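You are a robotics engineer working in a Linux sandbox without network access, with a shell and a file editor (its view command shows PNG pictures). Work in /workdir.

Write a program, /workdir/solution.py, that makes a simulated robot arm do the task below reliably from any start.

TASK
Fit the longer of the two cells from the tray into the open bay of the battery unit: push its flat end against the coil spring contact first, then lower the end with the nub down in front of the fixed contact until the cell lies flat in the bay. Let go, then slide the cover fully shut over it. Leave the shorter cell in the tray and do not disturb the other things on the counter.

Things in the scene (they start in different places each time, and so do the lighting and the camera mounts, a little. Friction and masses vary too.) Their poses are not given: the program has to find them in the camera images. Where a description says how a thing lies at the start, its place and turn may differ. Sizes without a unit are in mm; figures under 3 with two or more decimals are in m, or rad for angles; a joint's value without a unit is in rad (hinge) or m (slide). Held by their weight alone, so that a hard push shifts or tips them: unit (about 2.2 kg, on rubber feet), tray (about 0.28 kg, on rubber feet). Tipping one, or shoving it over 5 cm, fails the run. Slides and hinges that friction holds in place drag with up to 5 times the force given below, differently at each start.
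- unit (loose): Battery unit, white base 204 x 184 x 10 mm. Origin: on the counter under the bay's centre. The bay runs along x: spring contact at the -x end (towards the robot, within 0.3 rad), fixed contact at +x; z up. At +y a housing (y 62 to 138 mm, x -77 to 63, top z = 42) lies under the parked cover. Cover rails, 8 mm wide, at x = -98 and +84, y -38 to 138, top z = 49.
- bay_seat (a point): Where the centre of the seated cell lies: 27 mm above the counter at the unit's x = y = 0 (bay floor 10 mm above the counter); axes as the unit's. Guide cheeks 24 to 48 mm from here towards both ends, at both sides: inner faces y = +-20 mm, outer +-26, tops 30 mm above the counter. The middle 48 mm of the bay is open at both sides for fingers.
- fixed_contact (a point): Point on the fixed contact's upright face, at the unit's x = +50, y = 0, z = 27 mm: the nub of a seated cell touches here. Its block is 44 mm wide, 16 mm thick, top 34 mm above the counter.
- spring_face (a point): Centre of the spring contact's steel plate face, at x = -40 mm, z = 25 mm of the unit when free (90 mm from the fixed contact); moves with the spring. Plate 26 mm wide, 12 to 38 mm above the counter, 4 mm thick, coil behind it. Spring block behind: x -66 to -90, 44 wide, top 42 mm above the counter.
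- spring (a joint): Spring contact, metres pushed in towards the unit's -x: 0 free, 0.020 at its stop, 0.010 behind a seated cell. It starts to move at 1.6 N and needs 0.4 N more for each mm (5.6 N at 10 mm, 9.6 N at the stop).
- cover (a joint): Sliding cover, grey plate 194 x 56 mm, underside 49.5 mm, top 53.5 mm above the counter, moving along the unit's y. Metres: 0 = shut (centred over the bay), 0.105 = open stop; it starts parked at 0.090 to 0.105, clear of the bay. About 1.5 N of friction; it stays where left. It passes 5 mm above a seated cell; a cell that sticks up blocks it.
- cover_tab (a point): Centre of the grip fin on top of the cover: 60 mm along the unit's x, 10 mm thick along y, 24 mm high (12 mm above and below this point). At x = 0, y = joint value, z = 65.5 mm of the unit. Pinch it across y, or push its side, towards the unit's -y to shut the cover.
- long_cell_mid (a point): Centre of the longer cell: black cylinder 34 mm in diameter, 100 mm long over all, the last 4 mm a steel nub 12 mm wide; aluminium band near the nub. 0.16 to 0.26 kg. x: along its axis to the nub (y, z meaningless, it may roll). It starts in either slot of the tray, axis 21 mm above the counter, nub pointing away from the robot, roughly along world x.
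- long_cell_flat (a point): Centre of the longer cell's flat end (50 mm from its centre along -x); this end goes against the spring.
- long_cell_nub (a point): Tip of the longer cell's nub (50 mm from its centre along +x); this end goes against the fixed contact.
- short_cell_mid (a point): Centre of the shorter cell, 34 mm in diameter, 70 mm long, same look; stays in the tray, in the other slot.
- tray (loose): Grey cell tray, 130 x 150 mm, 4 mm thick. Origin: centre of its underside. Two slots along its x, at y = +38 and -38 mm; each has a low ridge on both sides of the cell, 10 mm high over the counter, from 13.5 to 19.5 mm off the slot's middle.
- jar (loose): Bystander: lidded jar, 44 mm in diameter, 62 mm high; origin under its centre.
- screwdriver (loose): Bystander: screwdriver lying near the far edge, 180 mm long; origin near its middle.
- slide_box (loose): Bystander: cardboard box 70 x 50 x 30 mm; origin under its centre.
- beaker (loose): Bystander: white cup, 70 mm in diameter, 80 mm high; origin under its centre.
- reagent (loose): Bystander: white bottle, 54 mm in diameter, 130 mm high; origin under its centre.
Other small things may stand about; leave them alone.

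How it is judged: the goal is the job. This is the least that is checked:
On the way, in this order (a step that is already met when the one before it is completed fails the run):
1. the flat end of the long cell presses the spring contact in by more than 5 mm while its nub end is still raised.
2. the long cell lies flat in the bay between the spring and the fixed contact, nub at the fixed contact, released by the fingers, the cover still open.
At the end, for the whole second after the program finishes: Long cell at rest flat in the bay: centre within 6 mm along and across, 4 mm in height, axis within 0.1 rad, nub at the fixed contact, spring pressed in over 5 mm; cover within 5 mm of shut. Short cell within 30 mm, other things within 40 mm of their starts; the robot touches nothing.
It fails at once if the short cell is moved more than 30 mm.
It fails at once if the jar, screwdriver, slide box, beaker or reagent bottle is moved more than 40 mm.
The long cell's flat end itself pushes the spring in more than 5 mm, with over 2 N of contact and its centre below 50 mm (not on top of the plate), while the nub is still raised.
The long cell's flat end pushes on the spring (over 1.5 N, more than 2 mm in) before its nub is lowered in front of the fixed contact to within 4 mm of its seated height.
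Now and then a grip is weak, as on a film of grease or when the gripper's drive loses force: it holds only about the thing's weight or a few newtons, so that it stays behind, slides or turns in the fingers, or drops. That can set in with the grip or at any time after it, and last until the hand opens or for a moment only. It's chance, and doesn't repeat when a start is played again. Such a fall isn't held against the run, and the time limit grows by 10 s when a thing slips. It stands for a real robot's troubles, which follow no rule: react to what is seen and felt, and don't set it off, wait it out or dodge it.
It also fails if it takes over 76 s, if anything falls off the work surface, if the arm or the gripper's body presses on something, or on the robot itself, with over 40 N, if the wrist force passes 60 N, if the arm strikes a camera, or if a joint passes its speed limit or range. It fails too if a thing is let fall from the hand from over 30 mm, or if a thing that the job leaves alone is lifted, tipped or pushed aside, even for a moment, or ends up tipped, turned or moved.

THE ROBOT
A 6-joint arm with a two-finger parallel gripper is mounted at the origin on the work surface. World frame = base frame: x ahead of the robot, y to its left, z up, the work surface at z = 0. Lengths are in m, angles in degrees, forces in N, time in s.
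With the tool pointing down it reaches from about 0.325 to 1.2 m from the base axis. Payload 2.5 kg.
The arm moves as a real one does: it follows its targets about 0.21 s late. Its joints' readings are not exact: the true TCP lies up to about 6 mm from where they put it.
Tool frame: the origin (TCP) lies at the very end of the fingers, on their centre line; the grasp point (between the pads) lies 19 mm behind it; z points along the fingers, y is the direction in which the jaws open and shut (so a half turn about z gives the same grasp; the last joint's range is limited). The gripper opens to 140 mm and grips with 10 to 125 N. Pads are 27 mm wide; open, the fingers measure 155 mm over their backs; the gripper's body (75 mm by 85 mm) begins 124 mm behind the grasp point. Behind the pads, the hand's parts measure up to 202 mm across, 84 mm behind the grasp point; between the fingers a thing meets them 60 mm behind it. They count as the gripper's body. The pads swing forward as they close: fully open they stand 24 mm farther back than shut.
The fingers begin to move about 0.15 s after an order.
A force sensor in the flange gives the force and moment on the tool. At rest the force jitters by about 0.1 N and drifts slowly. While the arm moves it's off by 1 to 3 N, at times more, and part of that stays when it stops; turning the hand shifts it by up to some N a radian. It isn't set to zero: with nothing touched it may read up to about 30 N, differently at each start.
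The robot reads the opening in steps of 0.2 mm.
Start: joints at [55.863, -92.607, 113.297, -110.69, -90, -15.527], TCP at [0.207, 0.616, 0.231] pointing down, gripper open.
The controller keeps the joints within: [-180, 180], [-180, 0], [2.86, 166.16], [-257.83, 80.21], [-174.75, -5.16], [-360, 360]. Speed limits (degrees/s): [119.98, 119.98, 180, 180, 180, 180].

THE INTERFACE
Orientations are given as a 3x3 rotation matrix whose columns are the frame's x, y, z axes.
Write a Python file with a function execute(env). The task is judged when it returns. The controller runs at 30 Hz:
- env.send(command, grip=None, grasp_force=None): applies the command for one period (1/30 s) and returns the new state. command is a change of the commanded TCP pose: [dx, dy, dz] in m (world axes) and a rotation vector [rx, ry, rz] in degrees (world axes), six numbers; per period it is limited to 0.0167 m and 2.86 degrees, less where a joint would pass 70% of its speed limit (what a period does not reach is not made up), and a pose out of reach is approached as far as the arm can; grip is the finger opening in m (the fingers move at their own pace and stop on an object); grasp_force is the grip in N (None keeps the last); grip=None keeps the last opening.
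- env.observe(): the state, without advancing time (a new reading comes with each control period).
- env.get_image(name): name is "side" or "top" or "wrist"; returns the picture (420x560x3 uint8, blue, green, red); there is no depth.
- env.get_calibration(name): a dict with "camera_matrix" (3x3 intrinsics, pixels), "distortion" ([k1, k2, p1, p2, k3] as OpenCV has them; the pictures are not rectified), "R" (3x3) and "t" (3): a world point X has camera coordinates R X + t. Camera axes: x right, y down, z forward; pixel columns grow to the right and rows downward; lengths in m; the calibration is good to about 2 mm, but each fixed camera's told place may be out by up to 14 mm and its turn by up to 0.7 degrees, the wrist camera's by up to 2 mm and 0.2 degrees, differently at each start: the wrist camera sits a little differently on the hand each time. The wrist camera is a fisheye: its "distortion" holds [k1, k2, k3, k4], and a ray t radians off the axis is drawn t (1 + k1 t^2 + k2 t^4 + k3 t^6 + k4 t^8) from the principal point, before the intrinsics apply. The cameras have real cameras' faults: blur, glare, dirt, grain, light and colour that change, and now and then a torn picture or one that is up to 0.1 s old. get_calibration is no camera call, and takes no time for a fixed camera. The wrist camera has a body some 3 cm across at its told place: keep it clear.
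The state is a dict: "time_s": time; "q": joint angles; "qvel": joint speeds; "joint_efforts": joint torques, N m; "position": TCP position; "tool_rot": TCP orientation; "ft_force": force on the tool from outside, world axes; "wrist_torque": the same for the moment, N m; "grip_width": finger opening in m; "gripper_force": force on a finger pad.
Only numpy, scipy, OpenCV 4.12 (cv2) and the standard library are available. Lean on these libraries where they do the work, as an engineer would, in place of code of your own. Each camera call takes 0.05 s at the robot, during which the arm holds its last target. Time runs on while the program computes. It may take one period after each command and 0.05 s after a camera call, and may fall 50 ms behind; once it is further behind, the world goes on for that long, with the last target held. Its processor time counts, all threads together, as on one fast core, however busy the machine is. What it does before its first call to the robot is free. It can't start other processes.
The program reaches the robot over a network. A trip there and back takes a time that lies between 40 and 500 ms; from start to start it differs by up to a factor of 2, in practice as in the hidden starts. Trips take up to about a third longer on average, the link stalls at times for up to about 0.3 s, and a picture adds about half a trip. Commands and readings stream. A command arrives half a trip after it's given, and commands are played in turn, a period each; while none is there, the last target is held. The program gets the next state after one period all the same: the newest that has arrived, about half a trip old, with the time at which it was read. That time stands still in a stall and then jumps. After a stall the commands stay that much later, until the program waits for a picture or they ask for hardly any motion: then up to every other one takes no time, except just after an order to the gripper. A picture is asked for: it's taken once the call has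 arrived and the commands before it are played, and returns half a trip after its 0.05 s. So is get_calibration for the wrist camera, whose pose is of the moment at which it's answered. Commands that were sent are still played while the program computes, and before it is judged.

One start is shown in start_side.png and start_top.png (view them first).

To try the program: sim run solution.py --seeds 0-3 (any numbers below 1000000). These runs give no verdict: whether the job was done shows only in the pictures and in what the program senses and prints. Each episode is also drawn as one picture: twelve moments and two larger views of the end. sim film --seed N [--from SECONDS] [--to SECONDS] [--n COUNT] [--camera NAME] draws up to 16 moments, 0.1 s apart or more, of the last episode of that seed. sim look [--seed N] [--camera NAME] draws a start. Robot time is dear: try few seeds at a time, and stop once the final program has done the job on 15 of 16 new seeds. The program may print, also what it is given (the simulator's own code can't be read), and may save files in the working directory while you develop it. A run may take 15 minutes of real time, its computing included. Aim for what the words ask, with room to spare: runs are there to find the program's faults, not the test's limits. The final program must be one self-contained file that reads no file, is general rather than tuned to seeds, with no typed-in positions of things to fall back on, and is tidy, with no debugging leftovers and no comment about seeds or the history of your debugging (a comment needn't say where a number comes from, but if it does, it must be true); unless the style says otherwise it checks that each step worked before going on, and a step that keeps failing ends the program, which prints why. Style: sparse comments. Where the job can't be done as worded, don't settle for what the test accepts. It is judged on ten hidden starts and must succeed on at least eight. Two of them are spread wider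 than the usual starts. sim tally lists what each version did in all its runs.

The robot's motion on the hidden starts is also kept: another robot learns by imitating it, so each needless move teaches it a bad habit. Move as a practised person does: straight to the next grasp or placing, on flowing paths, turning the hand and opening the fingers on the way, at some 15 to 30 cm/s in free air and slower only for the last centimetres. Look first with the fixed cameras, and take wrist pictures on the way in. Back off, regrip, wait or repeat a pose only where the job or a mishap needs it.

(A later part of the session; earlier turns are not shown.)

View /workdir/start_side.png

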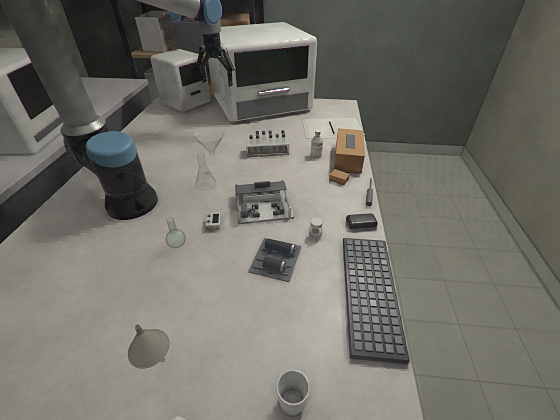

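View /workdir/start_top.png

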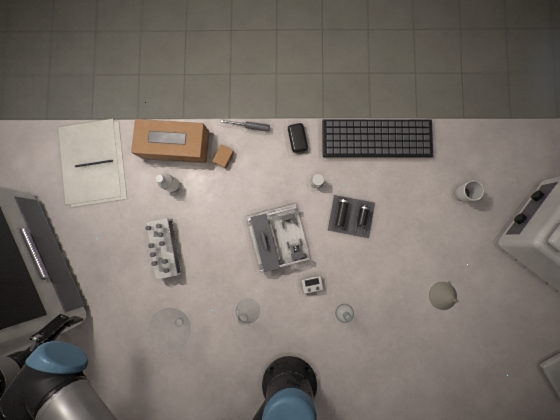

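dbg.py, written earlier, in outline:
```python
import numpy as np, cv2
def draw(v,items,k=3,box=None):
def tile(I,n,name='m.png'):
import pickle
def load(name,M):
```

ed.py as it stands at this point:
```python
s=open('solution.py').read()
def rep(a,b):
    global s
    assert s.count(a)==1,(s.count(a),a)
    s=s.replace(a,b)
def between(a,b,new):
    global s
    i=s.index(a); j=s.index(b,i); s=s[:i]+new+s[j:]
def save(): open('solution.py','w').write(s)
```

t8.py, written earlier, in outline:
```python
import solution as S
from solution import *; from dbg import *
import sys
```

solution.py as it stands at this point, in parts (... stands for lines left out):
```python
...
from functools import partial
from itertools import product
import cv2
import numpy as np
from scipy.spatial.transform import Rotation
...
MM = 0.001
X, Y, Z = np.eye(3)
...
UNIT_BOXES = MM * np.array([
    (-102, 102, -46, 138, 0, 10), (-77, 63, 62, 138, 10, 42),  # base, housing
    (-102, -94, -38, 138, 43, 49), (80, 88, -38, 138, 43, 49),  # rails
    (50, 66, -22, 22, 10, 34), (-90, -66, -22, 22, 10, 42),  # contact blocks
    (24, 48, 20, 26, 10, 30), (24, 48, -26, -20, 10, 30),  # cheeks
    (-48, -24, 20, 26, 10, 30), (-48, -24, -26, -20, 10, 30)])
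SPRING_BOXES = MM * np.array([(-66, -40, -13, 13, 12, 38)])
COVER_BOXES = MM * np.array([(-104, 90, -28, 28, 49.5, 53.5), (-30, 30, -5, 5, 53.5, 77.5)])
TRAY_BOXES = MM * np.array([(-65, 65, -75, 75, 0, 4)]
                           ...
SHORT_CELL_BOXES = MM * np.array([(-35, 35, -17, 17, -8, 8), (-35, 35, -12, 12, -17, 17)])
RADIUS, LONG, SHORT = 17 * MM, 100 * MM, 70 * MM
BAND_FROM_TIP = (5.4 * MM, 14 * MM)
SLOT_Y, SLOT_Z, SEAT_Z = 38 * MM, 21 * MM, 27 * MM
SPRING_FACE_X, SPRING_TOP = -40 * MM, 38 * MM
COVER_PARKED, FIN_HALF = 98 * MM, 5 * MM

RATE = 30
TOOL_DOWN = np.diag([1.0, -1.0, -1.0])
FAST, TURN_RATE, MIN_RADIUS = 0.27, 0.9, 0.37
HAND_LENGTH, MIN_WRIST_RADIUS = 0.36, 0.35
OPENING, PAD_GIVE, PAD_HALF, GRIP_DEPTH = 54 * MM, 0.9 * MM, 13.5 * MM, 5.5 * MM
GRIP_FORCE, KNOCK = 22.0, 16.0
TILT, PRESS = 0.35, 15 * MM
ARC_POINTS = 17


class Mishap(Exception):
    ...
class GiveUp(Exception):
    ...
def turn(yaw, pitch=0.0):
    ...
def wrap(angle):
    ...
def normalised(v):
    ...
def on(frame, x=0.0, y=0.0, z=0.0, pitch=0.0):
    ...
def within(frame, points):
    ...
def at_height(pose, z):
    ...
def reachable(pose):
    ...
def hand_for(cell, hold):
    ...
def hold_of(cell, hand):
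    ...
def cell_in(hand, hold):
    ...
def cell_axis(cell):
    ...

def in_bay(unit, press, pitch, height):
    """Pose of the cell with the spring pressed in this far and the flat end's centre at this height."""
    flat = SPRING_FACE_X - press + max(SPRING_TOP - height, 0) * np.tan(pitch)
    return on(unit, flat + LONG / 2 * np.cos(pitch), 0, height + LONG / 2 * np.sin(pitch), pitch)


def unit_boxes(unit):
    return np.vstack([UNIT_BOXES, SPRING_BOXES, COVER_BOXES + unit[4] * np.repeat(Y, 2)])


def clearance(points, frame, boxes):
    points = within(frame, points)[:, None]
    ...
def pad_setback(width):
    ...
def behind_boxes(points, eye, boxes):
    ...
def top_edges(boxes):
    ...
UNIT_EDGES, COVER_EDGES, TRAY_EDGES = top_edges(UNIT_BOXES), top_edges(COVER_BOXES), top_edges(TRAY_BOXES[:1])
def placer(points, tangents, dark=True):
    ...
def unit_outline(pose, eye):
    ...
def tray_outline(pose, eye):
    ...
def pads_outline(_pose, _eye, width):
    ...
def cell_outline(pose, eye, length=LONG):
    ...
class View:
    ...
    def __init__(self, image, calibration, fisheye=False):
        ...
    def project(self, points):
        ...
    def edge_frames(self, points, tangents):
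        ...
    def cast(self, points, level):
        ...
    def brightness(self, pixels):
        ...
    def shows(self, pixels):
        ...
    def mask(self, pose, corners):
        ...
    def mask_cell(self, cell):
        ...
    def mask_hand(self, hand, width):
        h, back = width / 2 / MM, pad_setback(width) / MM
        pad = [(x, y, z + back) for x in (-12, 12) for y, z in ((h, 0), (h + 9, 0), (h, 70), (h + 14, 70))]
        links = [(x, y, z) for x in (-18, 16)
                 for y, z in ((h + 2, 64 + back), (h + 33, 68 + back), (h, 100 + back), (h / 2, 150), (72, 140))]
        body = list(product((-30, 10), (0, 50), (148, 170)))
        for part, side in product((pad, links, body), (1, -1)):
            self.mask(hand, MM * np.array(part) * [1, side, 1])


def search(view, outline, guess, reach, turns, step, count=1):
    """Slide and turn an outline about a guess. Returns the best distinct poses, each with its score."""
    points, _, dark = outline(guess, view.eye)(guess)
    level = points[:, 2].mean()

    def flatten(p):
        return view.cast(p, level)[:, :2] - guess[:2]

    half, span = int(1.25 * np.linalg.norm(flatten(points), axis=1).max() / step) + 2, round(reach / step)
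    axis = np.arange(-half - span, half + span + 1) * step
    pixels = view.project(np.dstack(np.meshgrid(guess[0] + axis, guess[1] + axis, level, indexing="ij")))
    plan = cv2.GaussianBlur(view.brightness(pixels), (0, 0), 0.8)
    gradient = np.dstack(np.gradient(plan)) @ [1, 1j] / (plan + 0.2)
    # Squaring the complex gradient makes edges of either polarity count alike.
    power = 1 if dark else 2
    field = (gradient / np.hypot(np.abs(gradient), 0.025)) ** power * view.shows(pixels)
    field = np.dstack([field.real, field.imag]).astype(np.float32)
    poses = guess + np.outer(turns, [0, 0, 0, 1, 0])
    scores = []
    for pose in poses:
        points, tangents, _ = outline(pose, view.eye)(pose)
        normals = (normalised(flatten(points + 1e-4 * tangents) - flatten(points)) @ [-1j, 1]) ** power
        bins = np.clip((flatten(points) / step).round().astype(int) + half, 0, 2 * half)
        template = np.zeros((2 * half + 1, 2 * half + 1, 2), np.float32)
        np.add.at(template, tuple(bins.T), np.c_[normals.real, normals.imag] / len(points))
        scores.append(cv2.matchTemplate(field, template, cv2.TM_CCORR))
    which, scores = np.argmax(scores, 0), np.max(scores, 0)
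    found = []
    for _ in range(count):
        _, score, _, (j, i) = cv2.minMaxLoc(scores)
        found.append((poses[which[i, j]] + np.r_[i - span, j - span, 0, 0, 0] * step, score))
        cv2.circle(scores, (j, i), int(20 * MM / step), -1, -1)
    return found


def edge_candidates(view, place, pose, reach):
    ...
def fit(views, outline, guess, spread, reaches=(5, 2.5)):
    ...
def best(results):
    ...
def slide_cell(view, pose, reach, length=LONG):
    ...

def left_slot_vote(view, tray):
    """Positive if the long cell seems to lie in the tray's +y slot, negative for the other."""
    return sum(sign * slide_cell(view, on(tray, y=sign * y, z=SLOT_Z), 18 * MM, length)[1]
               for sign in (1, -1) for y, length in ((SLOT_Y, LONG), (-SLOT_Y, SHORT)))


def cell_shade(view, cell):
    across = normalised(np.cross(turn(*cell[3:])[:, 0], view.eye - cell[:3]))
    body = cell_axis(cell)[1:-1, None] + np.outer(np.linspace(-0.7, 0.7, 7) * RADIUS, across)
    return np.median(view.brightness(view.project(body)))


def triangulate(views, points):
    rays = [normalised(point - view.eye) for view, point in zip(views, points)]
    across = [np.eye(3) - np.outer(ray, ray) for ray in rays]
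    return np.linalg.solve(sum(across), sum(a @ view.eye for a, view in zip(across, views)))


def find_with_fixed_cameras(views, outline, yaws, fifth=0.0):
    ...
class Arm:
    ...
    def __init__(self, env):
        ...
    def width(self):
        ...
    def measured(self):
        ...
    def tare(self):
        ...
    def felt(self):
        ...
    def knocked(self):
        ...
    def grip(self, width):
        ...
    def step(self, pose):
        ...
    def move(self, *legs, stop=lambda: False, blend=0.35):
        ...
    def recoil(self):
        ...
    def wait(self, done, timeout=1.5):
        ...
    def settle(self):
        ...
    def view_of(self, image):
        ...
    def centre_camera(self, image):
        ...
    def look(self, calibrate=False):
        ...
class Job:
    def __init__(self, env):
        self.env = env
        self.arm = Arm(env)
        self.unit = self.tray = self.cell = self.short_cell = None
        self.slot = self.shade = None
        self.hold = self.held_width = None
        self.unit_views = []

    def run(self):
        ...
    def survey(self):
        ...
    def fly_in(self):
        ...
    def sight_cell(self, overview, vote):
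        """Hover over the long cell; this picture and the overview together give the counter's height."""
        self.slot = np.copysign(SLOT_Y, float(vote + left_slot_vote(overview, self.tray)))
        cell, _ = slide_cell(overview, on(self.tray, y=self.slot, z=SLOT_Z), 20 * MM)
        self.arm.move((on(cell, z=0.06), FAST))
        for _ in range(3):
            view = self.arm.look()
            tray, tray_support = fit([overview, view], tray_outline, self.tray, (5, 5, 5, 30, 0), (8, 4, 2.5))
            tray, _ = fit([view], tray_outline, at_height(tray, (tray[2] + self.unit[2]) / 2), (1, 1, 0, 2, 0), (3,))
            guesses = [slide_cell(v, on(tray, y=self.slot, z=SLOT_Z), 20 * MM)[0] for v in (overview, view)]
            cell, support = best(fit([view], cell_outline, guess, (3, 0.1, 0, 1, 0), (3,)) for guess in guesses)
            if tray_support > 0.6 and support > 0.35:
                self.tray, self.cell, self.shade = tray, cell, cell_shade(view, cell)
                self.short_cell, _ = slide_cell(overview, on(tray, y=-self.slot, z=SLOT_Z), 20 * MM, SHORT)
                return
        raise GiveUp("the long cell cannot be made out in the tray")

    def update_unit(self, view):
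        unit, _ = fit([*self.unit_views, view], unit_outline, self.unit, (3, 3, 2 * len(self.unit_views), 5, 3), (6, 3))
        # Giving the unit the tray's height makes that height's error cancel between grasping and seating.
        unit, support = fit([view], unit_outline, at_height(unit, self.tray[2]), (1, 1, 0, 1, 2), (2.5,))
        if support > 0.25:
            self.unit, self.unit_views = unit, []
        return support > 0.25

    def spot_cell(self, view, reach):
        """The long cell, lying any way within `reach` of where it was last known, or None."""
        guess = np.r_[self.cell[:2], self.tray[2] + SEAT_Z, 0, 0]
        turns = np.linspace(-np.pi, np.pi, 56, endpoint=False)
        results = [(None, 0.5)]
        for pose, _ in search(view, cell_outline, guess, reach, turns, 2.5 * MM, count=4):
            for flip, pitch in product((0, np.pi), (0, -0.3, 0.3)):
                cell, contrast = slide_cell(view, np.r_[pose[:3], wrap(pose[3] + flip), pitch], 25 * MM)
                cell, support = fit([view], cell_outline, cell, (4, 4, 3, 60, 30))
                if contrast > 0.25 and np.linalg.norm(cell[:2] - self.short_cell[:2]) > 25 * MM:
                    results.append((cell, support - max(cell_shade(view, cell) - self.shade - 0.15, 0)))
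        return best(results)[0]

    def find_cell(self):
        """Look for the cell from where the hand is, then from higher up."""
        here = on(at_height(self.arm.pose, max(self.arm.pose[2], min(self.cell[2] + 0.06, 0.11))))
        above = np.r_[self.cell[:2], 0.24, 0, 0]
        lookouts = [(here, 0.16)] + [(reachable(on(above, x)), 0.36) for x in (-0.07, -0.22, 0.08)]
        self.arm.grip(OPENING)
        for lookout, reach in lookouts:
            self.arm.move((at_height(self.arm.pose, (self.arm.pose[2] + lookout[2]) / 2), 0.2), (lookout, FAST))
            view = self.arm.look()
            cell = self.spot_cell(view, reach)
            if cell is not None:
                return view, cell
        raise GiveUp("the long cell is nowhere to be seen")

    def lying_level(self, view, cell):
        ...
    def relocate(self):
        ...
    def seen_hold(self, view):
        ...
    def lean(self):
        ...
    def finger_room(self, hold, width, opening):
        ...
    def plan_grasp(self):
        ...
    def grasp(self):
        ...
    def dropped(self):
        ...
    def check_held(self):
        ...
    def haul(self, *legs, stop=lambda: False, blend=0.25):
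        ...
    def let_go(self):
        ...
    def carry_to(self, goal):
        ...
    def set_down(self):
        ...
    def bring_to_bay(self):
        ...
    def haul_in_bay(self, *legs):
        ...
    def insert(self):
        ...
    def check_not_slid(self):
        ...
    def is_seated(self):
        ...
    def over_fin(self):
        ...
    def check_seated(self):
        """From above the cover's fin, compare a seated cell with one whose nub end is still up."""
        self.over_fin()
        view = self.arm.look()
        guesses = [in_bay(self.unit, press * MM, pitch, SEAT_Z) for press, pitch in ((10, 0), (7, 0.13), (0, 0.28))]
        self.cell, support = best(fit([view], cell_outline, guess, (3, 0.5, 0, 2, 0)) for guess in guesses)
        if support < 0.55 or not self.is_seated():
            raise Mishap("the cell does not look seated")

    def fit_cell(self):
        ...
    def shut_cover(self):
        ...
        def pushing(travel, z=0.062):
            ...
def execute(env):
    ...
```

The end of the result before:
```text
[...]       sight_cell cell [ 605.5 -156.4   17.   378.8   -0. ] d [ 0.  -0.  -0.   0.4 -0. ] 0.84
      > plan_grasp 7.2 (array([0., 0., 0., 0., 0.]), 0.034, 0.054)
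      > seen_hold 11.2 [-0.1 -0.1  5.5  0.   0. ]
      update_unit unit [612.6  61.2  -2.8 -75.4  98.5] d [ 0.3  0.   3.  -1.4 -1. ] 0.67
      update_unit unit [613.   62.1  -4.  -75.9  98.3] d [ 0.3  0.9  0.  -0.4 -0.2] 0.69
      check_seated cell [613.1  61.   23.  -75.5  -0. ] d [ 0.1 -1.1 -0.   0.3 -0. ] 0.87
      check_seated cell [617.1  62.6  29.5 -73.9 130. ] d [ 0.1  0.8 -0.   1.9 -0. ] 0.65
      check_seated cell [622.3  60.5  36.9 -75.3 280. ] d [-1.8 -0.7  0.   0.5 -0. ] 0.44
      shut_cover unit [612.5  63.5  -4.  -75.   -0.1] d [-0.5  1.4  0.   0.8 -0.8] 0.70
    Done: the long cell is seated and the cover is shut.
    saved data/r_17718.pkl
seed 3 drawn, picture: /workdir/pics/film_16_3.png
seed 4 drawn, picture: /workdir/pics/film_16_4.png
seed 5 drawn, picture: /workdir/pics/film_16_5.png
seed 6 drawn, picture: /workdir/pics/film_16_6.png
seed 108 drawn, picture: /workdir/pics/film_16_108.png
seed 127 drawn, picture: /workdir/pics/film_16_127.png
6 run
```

```bash
cd /workdir; python3 -c "
import solution as S; from dbg import *
D=[load(f'c_{s}',S) for s in (3,5,4)]
tile([trace(d[0],7,29) for d in D],1,'m2.png')
print(len(D[0][1]))
tile([v.image for v in D[0][1][3:11]+D[1][1][5:9]],4)
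"
```

View /workdir/m.png

View /workdir/m2.png

```text
13
```

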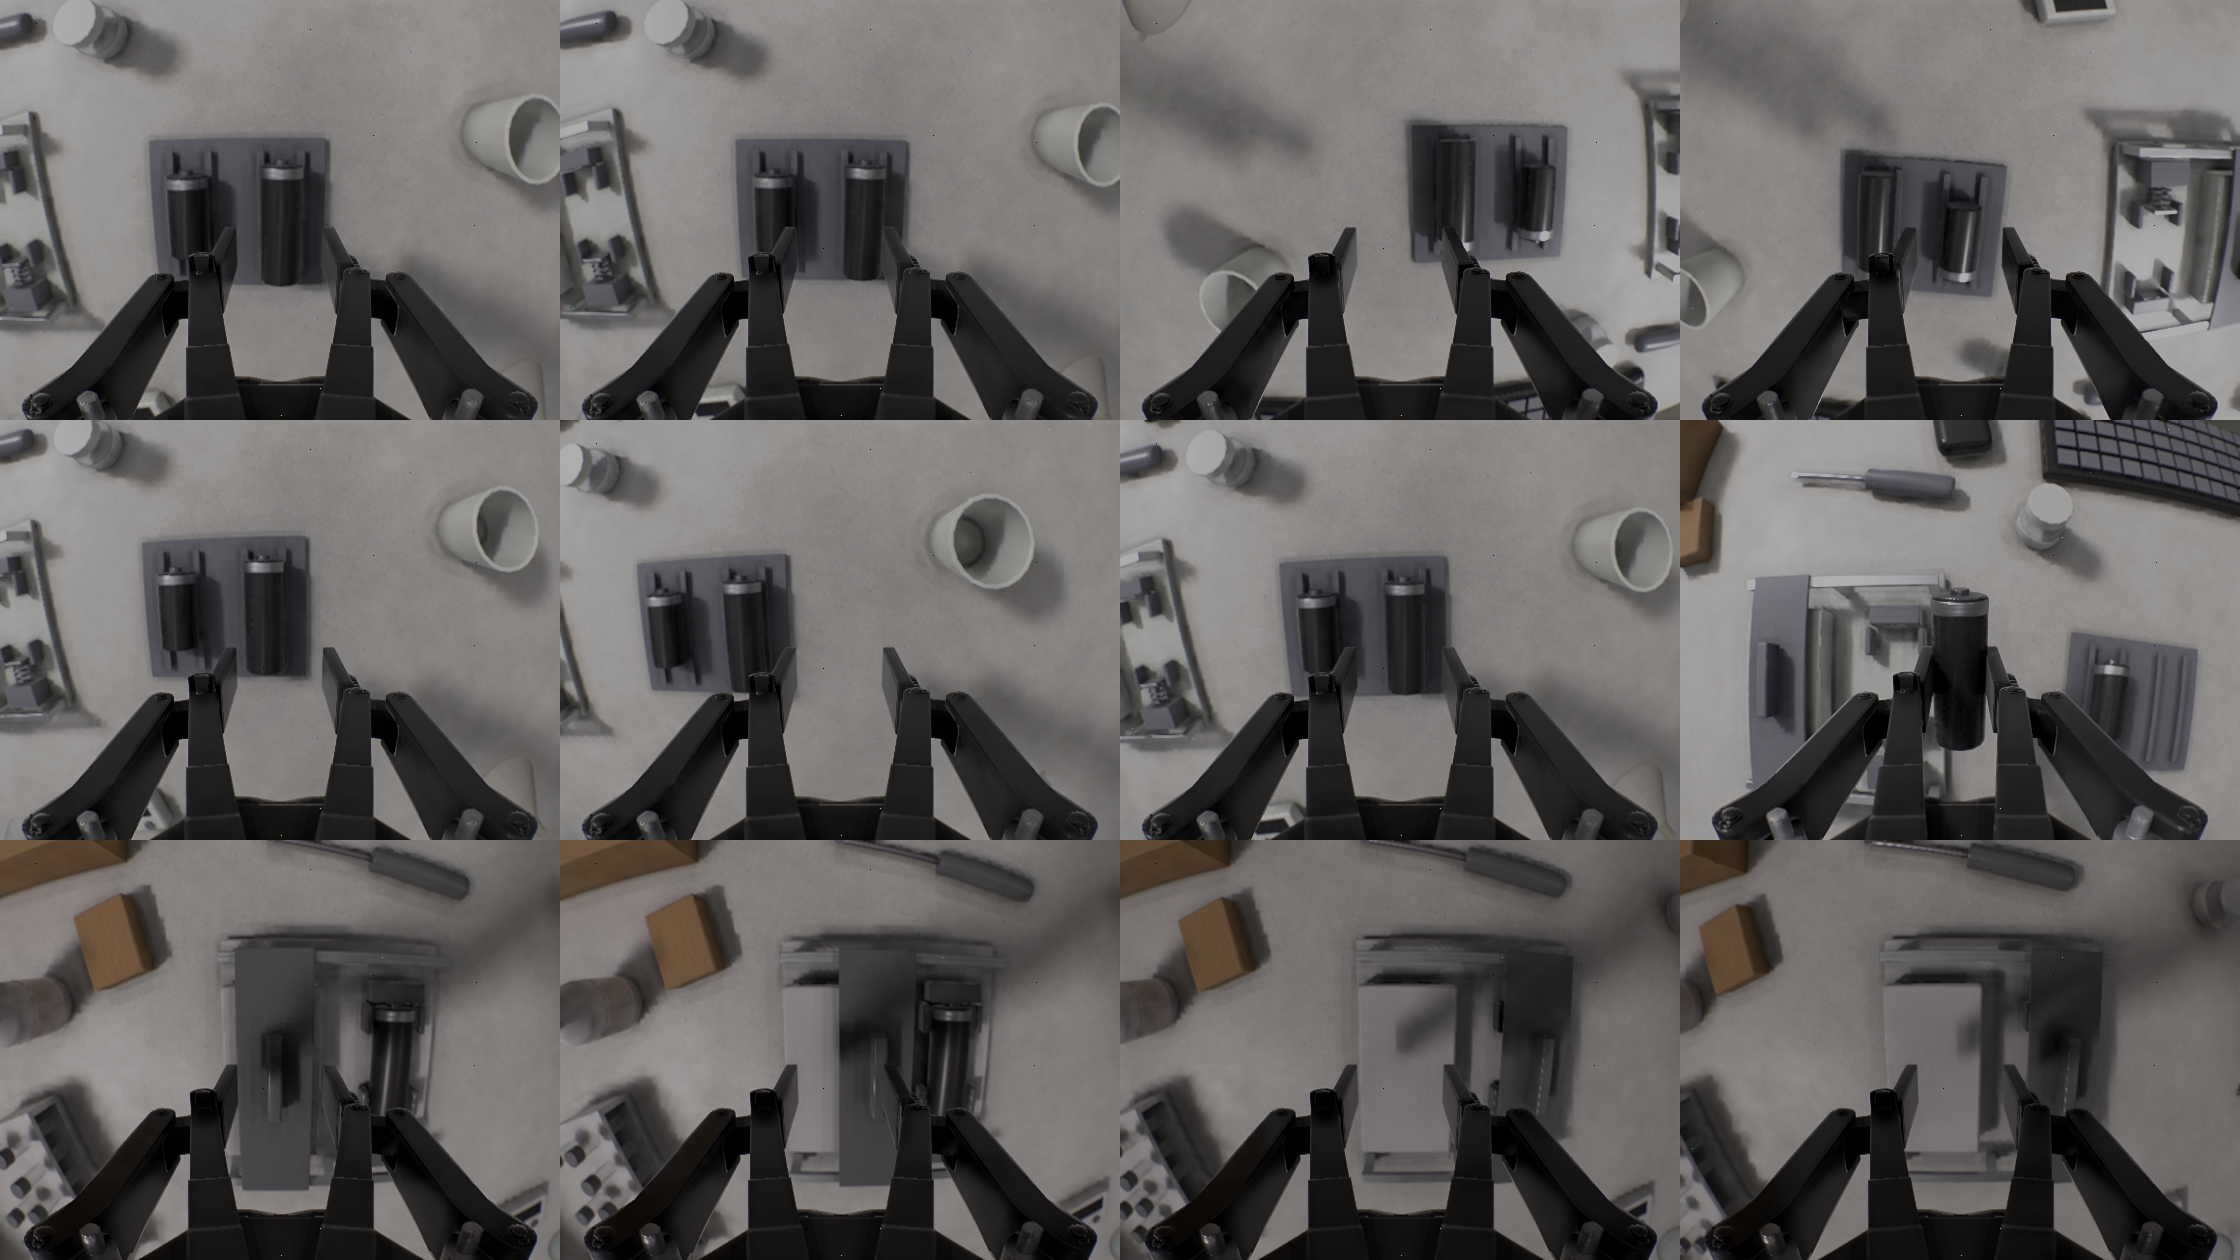

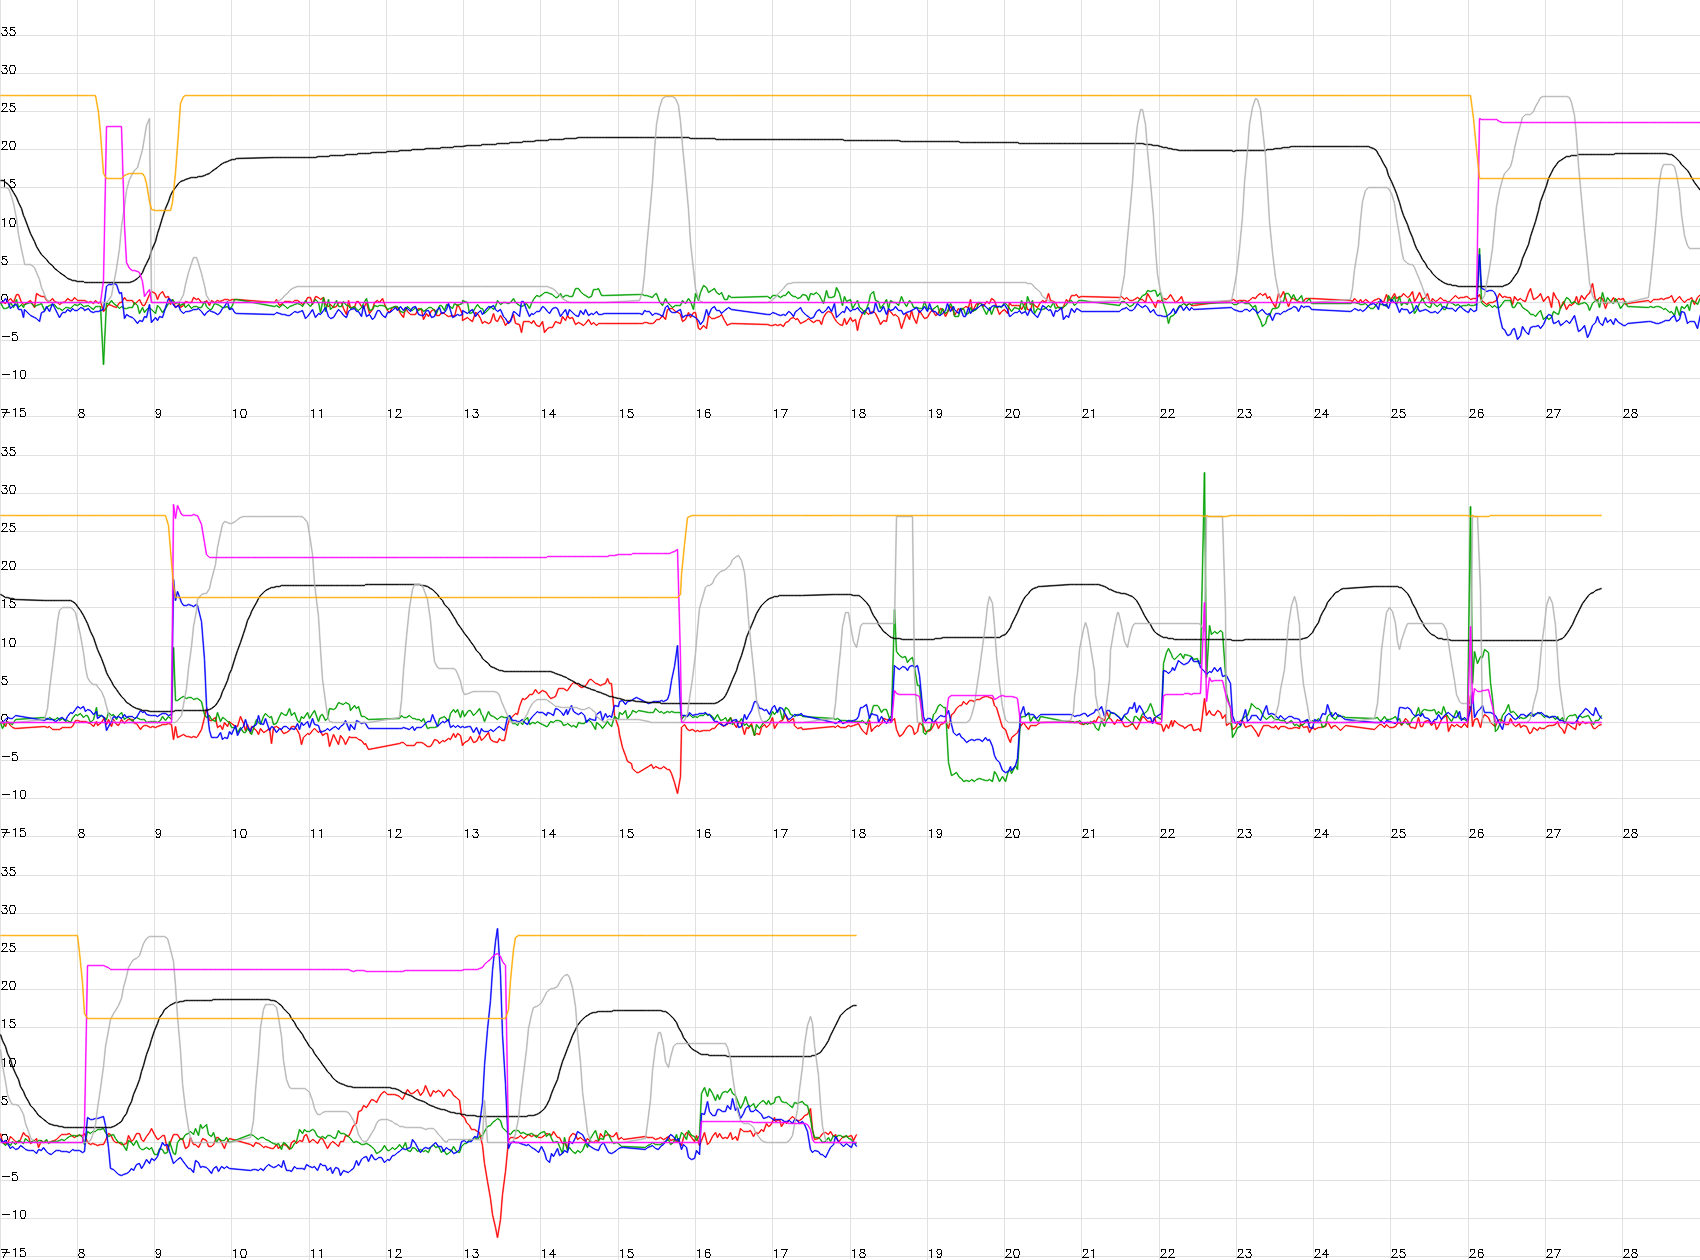

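```bash
cd /workdir; python3 - <<'E'
from ed import *
between('def cell_shade','def triangulate','''def cell_likeness(view, cell):
    """Up to 1 where a pose has an evenly dark body, with its band and its surroundings brighter."""
    axis = turn(*cell[3:])[:, 0]
    across = normalised(np.cross(axis, view.eye - cell[:3]))

    def level(alongs, asides, percentile):
        bulge = np.sqrt(np.maximum(1 - np.square(asides), 0))
        ring = RADIUS * (np.outer(asides, across) + np.outer(bulge, np.cross(across, axis)))
        pixels = view.project(cell[:3] + np.outer(alongs, MM * axis)[:, None] + ring)
        values = view.brightness(pixels)[view.shows(pixels)]
        return np.log(np.percentile(values, percentile) + 0.05) if values.size > pixels.size / 6 else np.nan

    length, width = np.linspace(-46, 32, 14), np.linspace(-0.8, 0.8, 9)
    contrasts = np.r_[level((39, 42), width, 50), level(length, (-1.7, -1.3, 1.3, 1.7), 50)] - level(length, width, 70)
    return np.tanh(np.nan_to_num(contrasts) / 0.5).mean()


''')
rep('''    power = 1 if dark else 2
    field = (gradient / np.hypot(np.abs(gradient), 0.025)) ** power''','''    power = 1 if dark else 2
    field = (gradient / np.hypot(np.abs(gradient), faint)) ** power''')
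rep('turns, step, count=1):','turns, step, count=1, faint=0.025):')
between('    def spot_cell','    def find_cell','''    def spot_cell(self, view, reach):
        """The long cell, lying any way within `reach` of where it was last known, or None."""
        guess = np.r_[self.cell[:2], self.tray[2] + SEAT_Z, 0, 0]
        turns = np.linspace(-np.pi, np.pi, 56, endpoint=False)
        found = search(view, cell_outline, guess, reach, turns, 2.5 * MM, count=5, faint=0.1)
        guesses = [pose + [0, 0, 0, flip, pitch] for (pose, _), flip, pitch in product(found, (0, np.pi), (0, -0.3, 0.3))]
        guesses += [self.cell, on(self.tray, y=self.slot, z=SLOT_Z), *bay_rests(self.unit)]
        results = [(None, 0.8)]
        for guess in guesses:
            cell, contrast = slide_cell(view, guess, 25 * MM)
            if contrast > 0.25 and np.linalg.norm(cell[:2] - self.short_cell[:2]) > 27 * MM:
                cell, support = fit([view], cell_outline, cell, (4, 4, 3, 60, 30), (4, 2.5))
                cell[3] = wrap(cell[3])
                results.append((cell, 0.7 * support + cell_likeness(view, cell) + 0.2 * contrast))
        return best(results)[0]

''')
rep('''def unit_boxes(''','''def bay_rests(unit):
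    """The cell seated, with its nub caught on the contact block, and with its body leaning on that block."""
    return [in_bay(unit, press * MM, pitch, SEAT_Z) for press, pitch in ((10, 0), (7, 0.13), (0, 0.28))]


def unit_boxes(''')
rep('''        guesses = [in_bay(self.unit, press * MM, pitch, SEAT_Z) for press, pitch in ((10, 0), (7, 0.13), (0, 0.28))]
        self.cell, support = best(fit([view], cell_outline, guess, (3, 0.5, 0, 2, 0)) for guess in guesses)''','''        self.cell, support = best(fit([view], cell_outline, rest, (3, 0.1, 0, 1, 0)) for rest in bay_rests(self.unit))''')
rep('self.tray, self.cell, self.shade = tray, cell, cell_shade(view, cell)','self.tray, self.cell = tray, cell')
rep('''        self.unit = self.tray = self.cell = self.short_cell = None
        self.slot = self.shade = None
''','''        self.unit = self.tray = self.slot = self.cell = self.short_cell = None
''')
rep('''            tray, _ = fit([view], tray_outline, at_height(tray, (tray[2] + self.unit[2]) / 2), (1, 1, 0, 2, 0), (3,))
''','''            # The tray's parallax, the unit's size and the joints' own reading are about equally good.
            level = np.mean([tray[2], self.unit[2], 0.0])
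            tray, _ = fit([view], tray_outline, at_height(tray, level), (1, 1, 0, 2, 0), (3,))
''')
save()
E
cat > t9.py <<'E'
import solution as S
from solution import *; from dbg import *; from t8 import coarse
import sys,glob,time
ob=S.best; last=[]
def b2(r):
    r=list(r); last[:]=r; return ob(r)
S.best=b2
for n in sys.argv[1:]:
    log,V=load(n,S); u,t=coarse(V)
    t=fit(V[2:4],tray_outline,at_height(t,-.0035),(5,5,0,30,0),(8,4,2.5))[0]
    u=fit([V[2]],unit_outline,at_height(u,-.0035),(5,5,0,30,3))[0]
    J=Job.__new__(Job); J.unit,J.tray=u,t; J.slot=np.copysign(.038,left_slot_vote(V[2],t))
    c=slide_cell(V[3],on(t,y=J.slot,z=.021),.02)[0]; J.short_cell=slide_cell(V[2],on(t,y=-J.slot,z=.021),.02,SHORT)[0]
    o=[]
    J.slot=.3; J.unit=u+[.5,0,0,0,0]   # no hints: pure search
    T=[(V[2],c,.36),(V[3],c,.16)]+([(v,c,.16) for v in V[4:10]] if n=='c_3' else [(V[5],on(u,z=.027),.16),(V[-1],None,.36)])
    for v,tr,reach in T:
        J.cell=(tr if tr is not None else u)+[.02,.03,0,1,0]
        r=J.spot_cell(v,reach)
        good=lambda p: tr is not None and np.linalg.norm(v.cast(p[:3],tr[2])-tr[:3])<.006 and abs(wrap(p[3]-tr[3]))<.2
        g=max([s for p,s in last[1:] if good(p)],default=0); b=max([s for p,s in last[1:] if not good(p)],default=0)
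        o.append('%.2f/%.2f%s'%(g,b,' ' if (g>max(b,.8) if tr is not None else b<.8) else '!'))
    print(n.ljust(6),*o)
E
python3 t9.py a_0 a_1 a_2 b_100 b_115 b_123 b_132 c_108 c_127 c_3 c_4 c_5 c_6
```

```text
a_0    1.47/1.15  1.46/1.34  1.57/1.50  0.00/0.55 
a_1    1.69/1.52  1.56/1.51  1.59/1.50  0.00/1.27!
a_2    1.45/1.26  1.36/1.17  1.64/1.55  0.00/1.35!
b_100  1.42/1.53! 1.36/1.33  0.82/0.94! 0.00/0.97!
b_115  1.78/1.66  1.66/1.49  1.68/1.61  0.00/1.27!
b_123  1.50/1.30  1.56/1.40  1.72/1.59  0.00/1.61!
b_132  1.51/1.48  1.59/1.37  1.71/1.42  0.00/0.94!
c_108  1.74/1.58  1.70/1.46  1.72/1.24  0.00/1.10!
c_127  1.67/1.56  1.74/1.59  1.70/1.57  0.00/1.23!
c_3    1.62/1.38  1.54/1.42  1.68/1.54  0.00/1.53! 0.00/1.51! 1.06/1.48! 1.63/1.19  1.53/1.46 
c_4    1.52/1.45  1.58/1.49  1.65/1.57  0.00/1.23!
c_5    1.77/1.67  1.59/1.43  1.58/1.49  0.00/1.20!
c_6    1.60/1.35  1.40/1.41! 1.68/1.56  0.00/1.26!
```

```bash
cd /workdir; python3 - <<'E'
s=open('t9.py').read()
s=s.replace("<.006 and","<.012 and").replace("for n in sys.argv","I=[]\nfor n in sys.argv")
s=s.replace("        o.append(","""        if b>max(g-.15,.9):
            p=max([x for x in last[1:] if not good(x[0])],key=lambda x:x[1])[0]
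            im=draw(v,[(cell_outline,p)],2,(150,170)); im=cv2.convertScaleAbs(im,alpha=1.4); cv2.putText(im,'%s %.2f/%.2f L%.2f p%.2f'%(n,g,b,cell_likeness(v,p),p[4]),(2,14),0,.5,(0,255,255)); I.append(im)
        o.append(""")
s+="tile(I,6)\n"
open('t9.py','w').write(s)
E
python3 t9.py a_0 a_1 a_2 b_100 b_115 b_123 b_132 c_108 c_127 c_3 c_4 c_5 c_6
```

View /workdir/m.png

```text
a_0    1.47/1.15  1.46/1.32  1.57/1.11  0.00/0.55 
a_1    1.69/1.52  1.56/1.51  1.59/1.31  0.00/1.27!
a_2    1.45/1.26  1.36/1.17  1.64/1.21  0.00/1.35!
b_100  1.42/1.53! 1.36/1.33  0.82/0.94! 0.00/0.97!
b_115  1.78/1.66  1.66/1.49  1.68/1.18  0.00/1.27!
b_123  1.50/1.30  1.56/1.40  1.72/1.23  0.00/1.61!
b_132  1.51/1.48  1.59/1.32  1.71/1.42  0.00/0.94!
c_108  1.74/1.52  1.70/1.46  1.72/1.24  0.00/1.10!
c_127  1.67/1.56  1.74/1.54  1.70/1.29  0.00/1.23!
c_3    1.62/1.38  1.54/1.42  1.68/1.54  0.00/1.53! 0.00/1.51! 1.06/1.48! 1.63/1.19  1.53/1.46 
c_4    1.52/1.45  1.58/1.49  1.65/1.37  0.00/1.23!
c_5    1.77/1.67  1.59/1.43  1.58/1.18  0.00/1.20!
c_6    1.60/1.35  1.40/1.41! 1.68/1.25  0.00/1.26!
```

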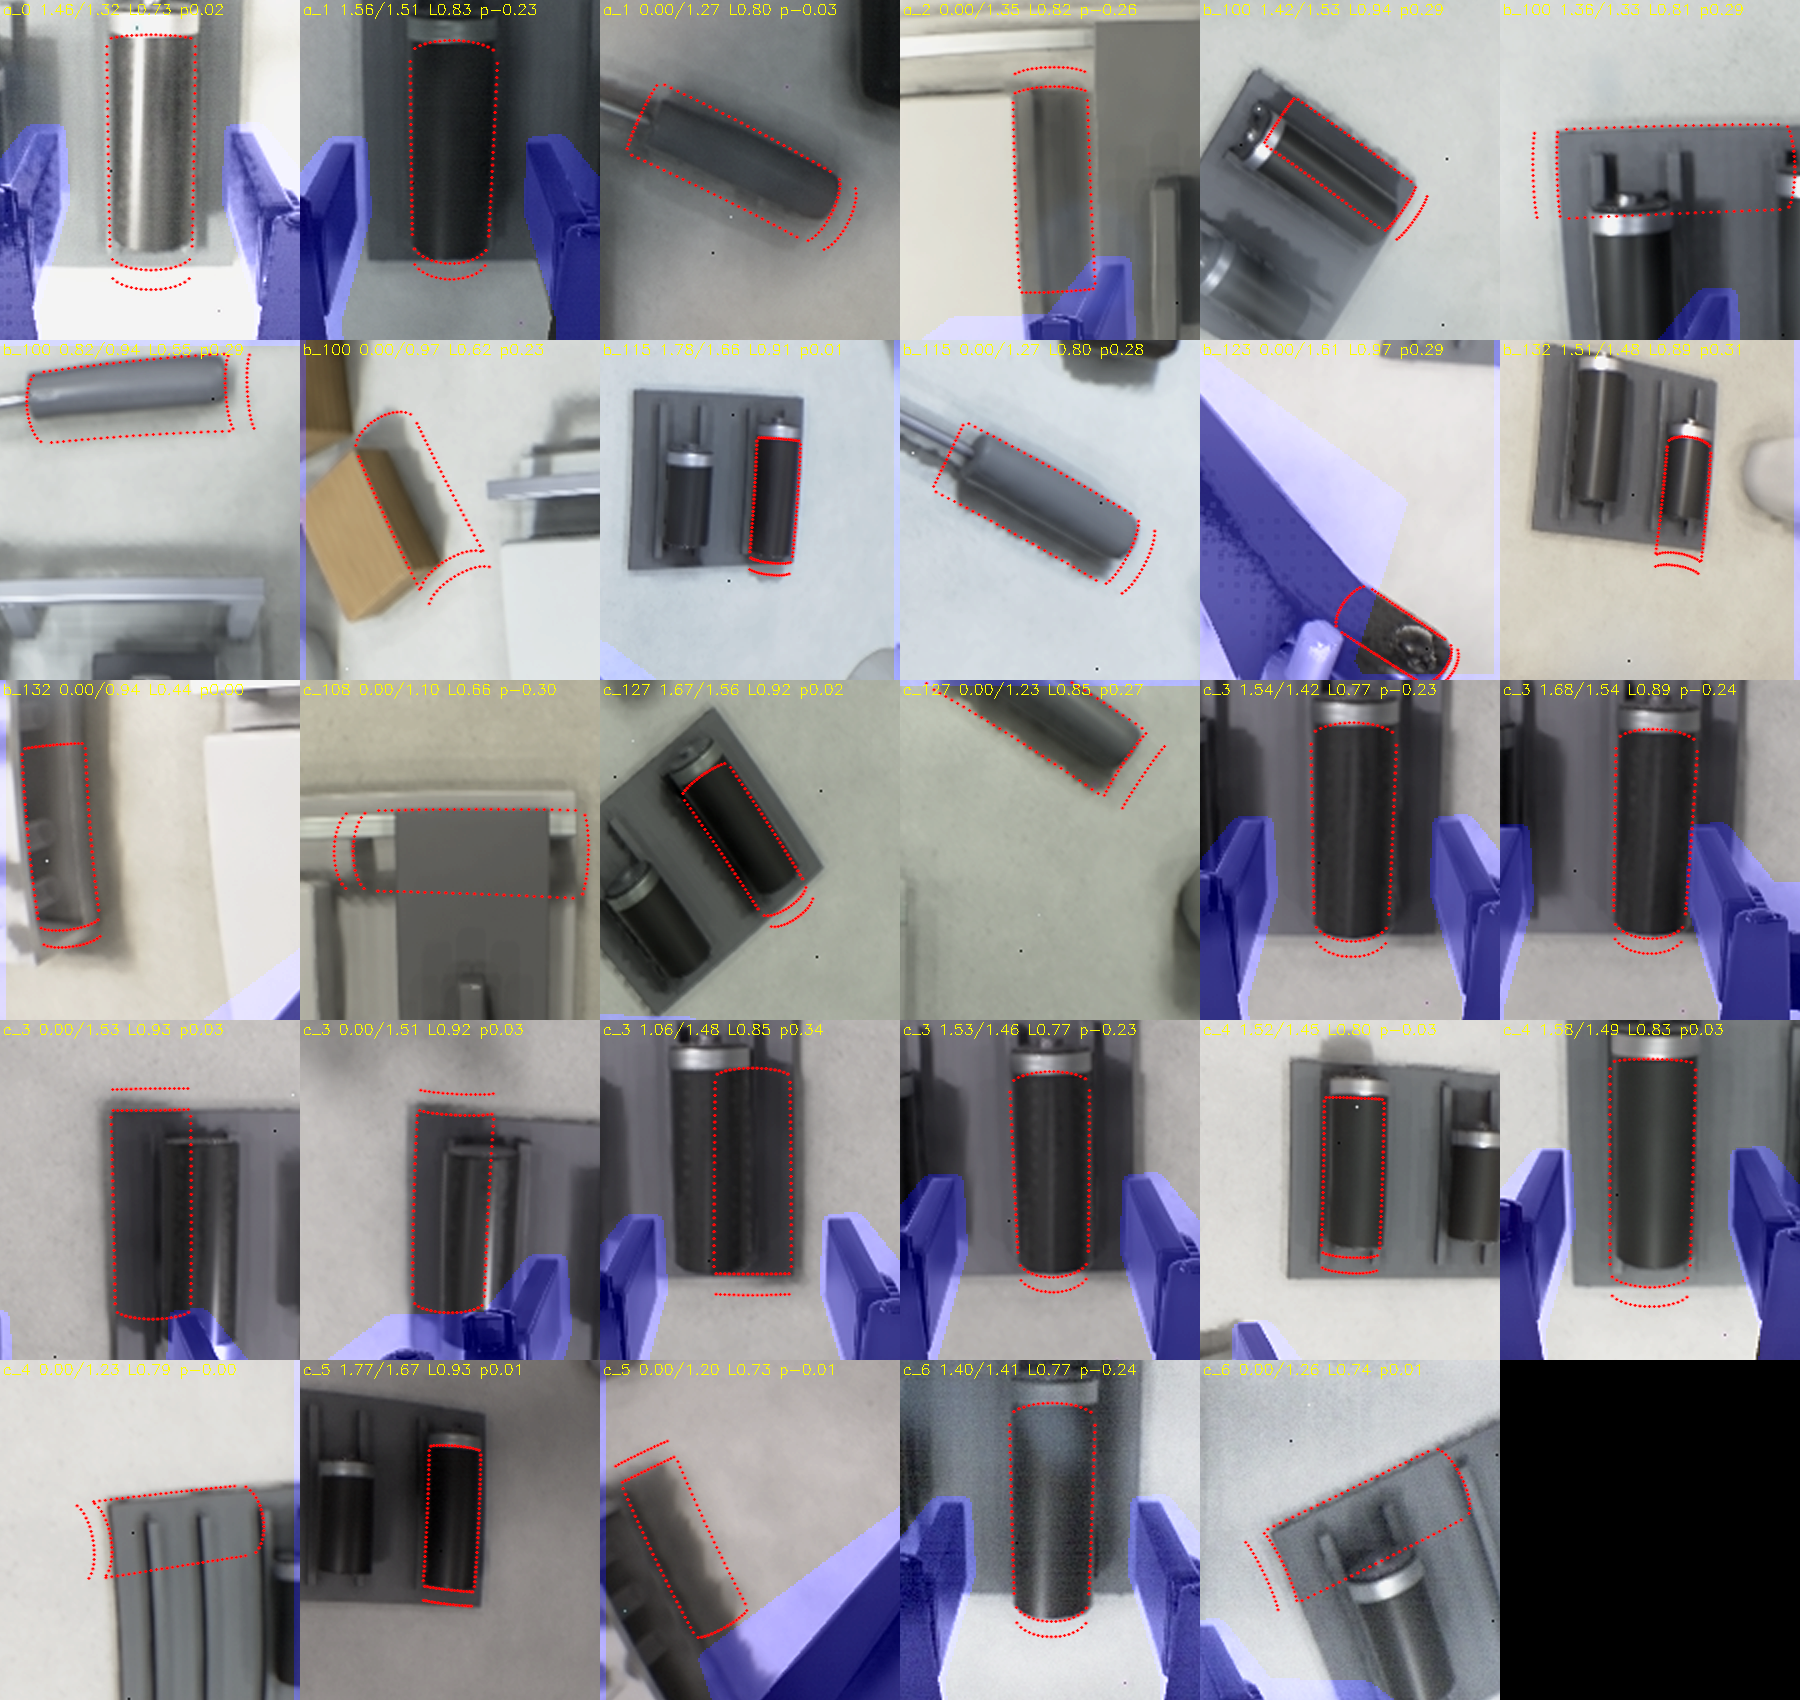

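```bash
cd /workdir; python3 - <<'E'
from ed import *
between('def cell_likeness','def triangulate','''def cell_likeness(view, cell):
    """Up to 1 for an evenly dark body between brighter flanks, with a band brighter than both its borders."""
    axis = turn(*cell[3:])[:, 0]
    across = normalised(np.cross(axis, view.eye - cell[:3]))

    def level(alongs, asides, percentile=50):
        bulge = np.sqrt(np.maximum(1 - np.square(asides), 0))
        ring = RADIUS * (np.outer(asides, across) + np.outer(bulge, np.cross(across, axis)))
        pixels = view.project(cell[:3] + np.outer(alongs, MM * axis)[:, None] + ring)
        values = np.sort(view.brightness(pixels)[view.shows(pixels)])
        return np.log(values[values.size * percentile // 100] + 0.05) if values.size > pixels.size / 8 else np.nan

    length, width = np.linspace(-46, 32, 14), np.linspace(-0.8, 0.8, 9)
    body, band = level(length, width, 65), level((39, 42), width)
    flank = np.fmin(level(length, (-1.3, -1.6, -1.9), 65), level(length, (1.3, 1.6, 1.9), 65))
    shoulder = min(level(x, width) for x in (44.5, 45.5, 46.5, 47.5))
    return np.tanh(np.nan_to_num([(flank - body) / 0.3, (band - body) / 0.3, (band - shoulder) / 0.15])).mean()


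''')
rep('''            if contrast > 0.25 and np.linalg.norm(cell[:2] - self.short_cell[:2]) > 27 * MM:
                cell, support = fit([view], cell_outline, cell, (4, 4, 3, 60, 30), (4, 2.5))
                cell[3] = wrap(cell[3])
                results.append((cell, 0.7 * support + cell_likeness(view, cell) + 0.2 * contrast))''','''            is_short_cell = (np.abs(within(self.short_cell, cell[:3])[:2]) < (50 * MM, 20 * MM)).all()
            if contrast > 0.25 and not is_short_cell:
                cell, support = fit([view], cell_outline, cell, (4, 4, 3, 60, 30), (4, 2.5))
                cell[3] = wrap(cell[3])
                same_heading = np.cos(cell[3] - self.cell[3])
                results.append((cell, cell_likeness(view, cell) + 0.7 * support + 0.2 * contrast + 0.05 * same_heading))''')
rep('results = [(None, 0.8)]','results = [(None, 1.25)]')
rep('(h / 2, 150), (72, 140))]','(h / 2, 150), (60, 160), (75, 145))]')
rep('GRIP_DEPTH = 54 * MM, 0.9 * MM, 13.5 * MM, 5.5 * MM','GRIP_DEPTH = 54 * MM, 0.9 * MM, 13.5 * MM, 6.5 * MM')
save()
E
sed -i 's/max(b,.8)/max(b,1.25)/; s/b<.8)/b<1.25)/; s/g-.15,.9/g-.15,1.15/' t9.py
time python3 t9.py a_0 a_1 a_2 b_100 b_115 b_123 b_132 c_108 c_127 c_3 c_4 c_5 c_6
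```

```text
a_0    1.76/1.10  1.50/1.44  1.75/1.14  0.00/0.85 
a_1    1.84/1.24  1.72/1.18  1.75/1.44  0.00/1.19 
a_2    1.72/1.16  1.39/1.20  1.78/1.15  0.00/1.18 
b_100  1.66/1.43  1.70/1.14  1.44/0.99  0.00/0.91 
b_115  1.82/1.21  1.82/1.13  1.75/1.30  0.00/1.37!
b_123  1.72/1.21  1.50/1.48  1.80/1.06  0.00/1.15 
b_132  1.77/1.12  1.41/1.39  1.78/1.19  0.00/1.13 
c_108  1.87/1.13  1.85/1.16  1.78/1.08  0.00/1.08 
c_127  1.74/1.36  1.83/1.13  1.77/1.03  0.00/0.90 
c_3    1.78/1.32  1.54/1.30  1.67/1.21  0.00/0.91! 0.00/1.07! 1.28/1.45! 1.61/1.07  1.49/1.38 
c_4    1.68/1.38  1.79/1.23  1.76/1.29  0.00/0.77 
c_5    1.83/1.20  1.58/1.50  1.73/1.10  0.00/1.20 
c_6    1.83/1.24  1.72/1.21  1.78/1.28  0.00/0.95 

real	0m47.389s
user	0m47.111s
sys	0m0.621s
```

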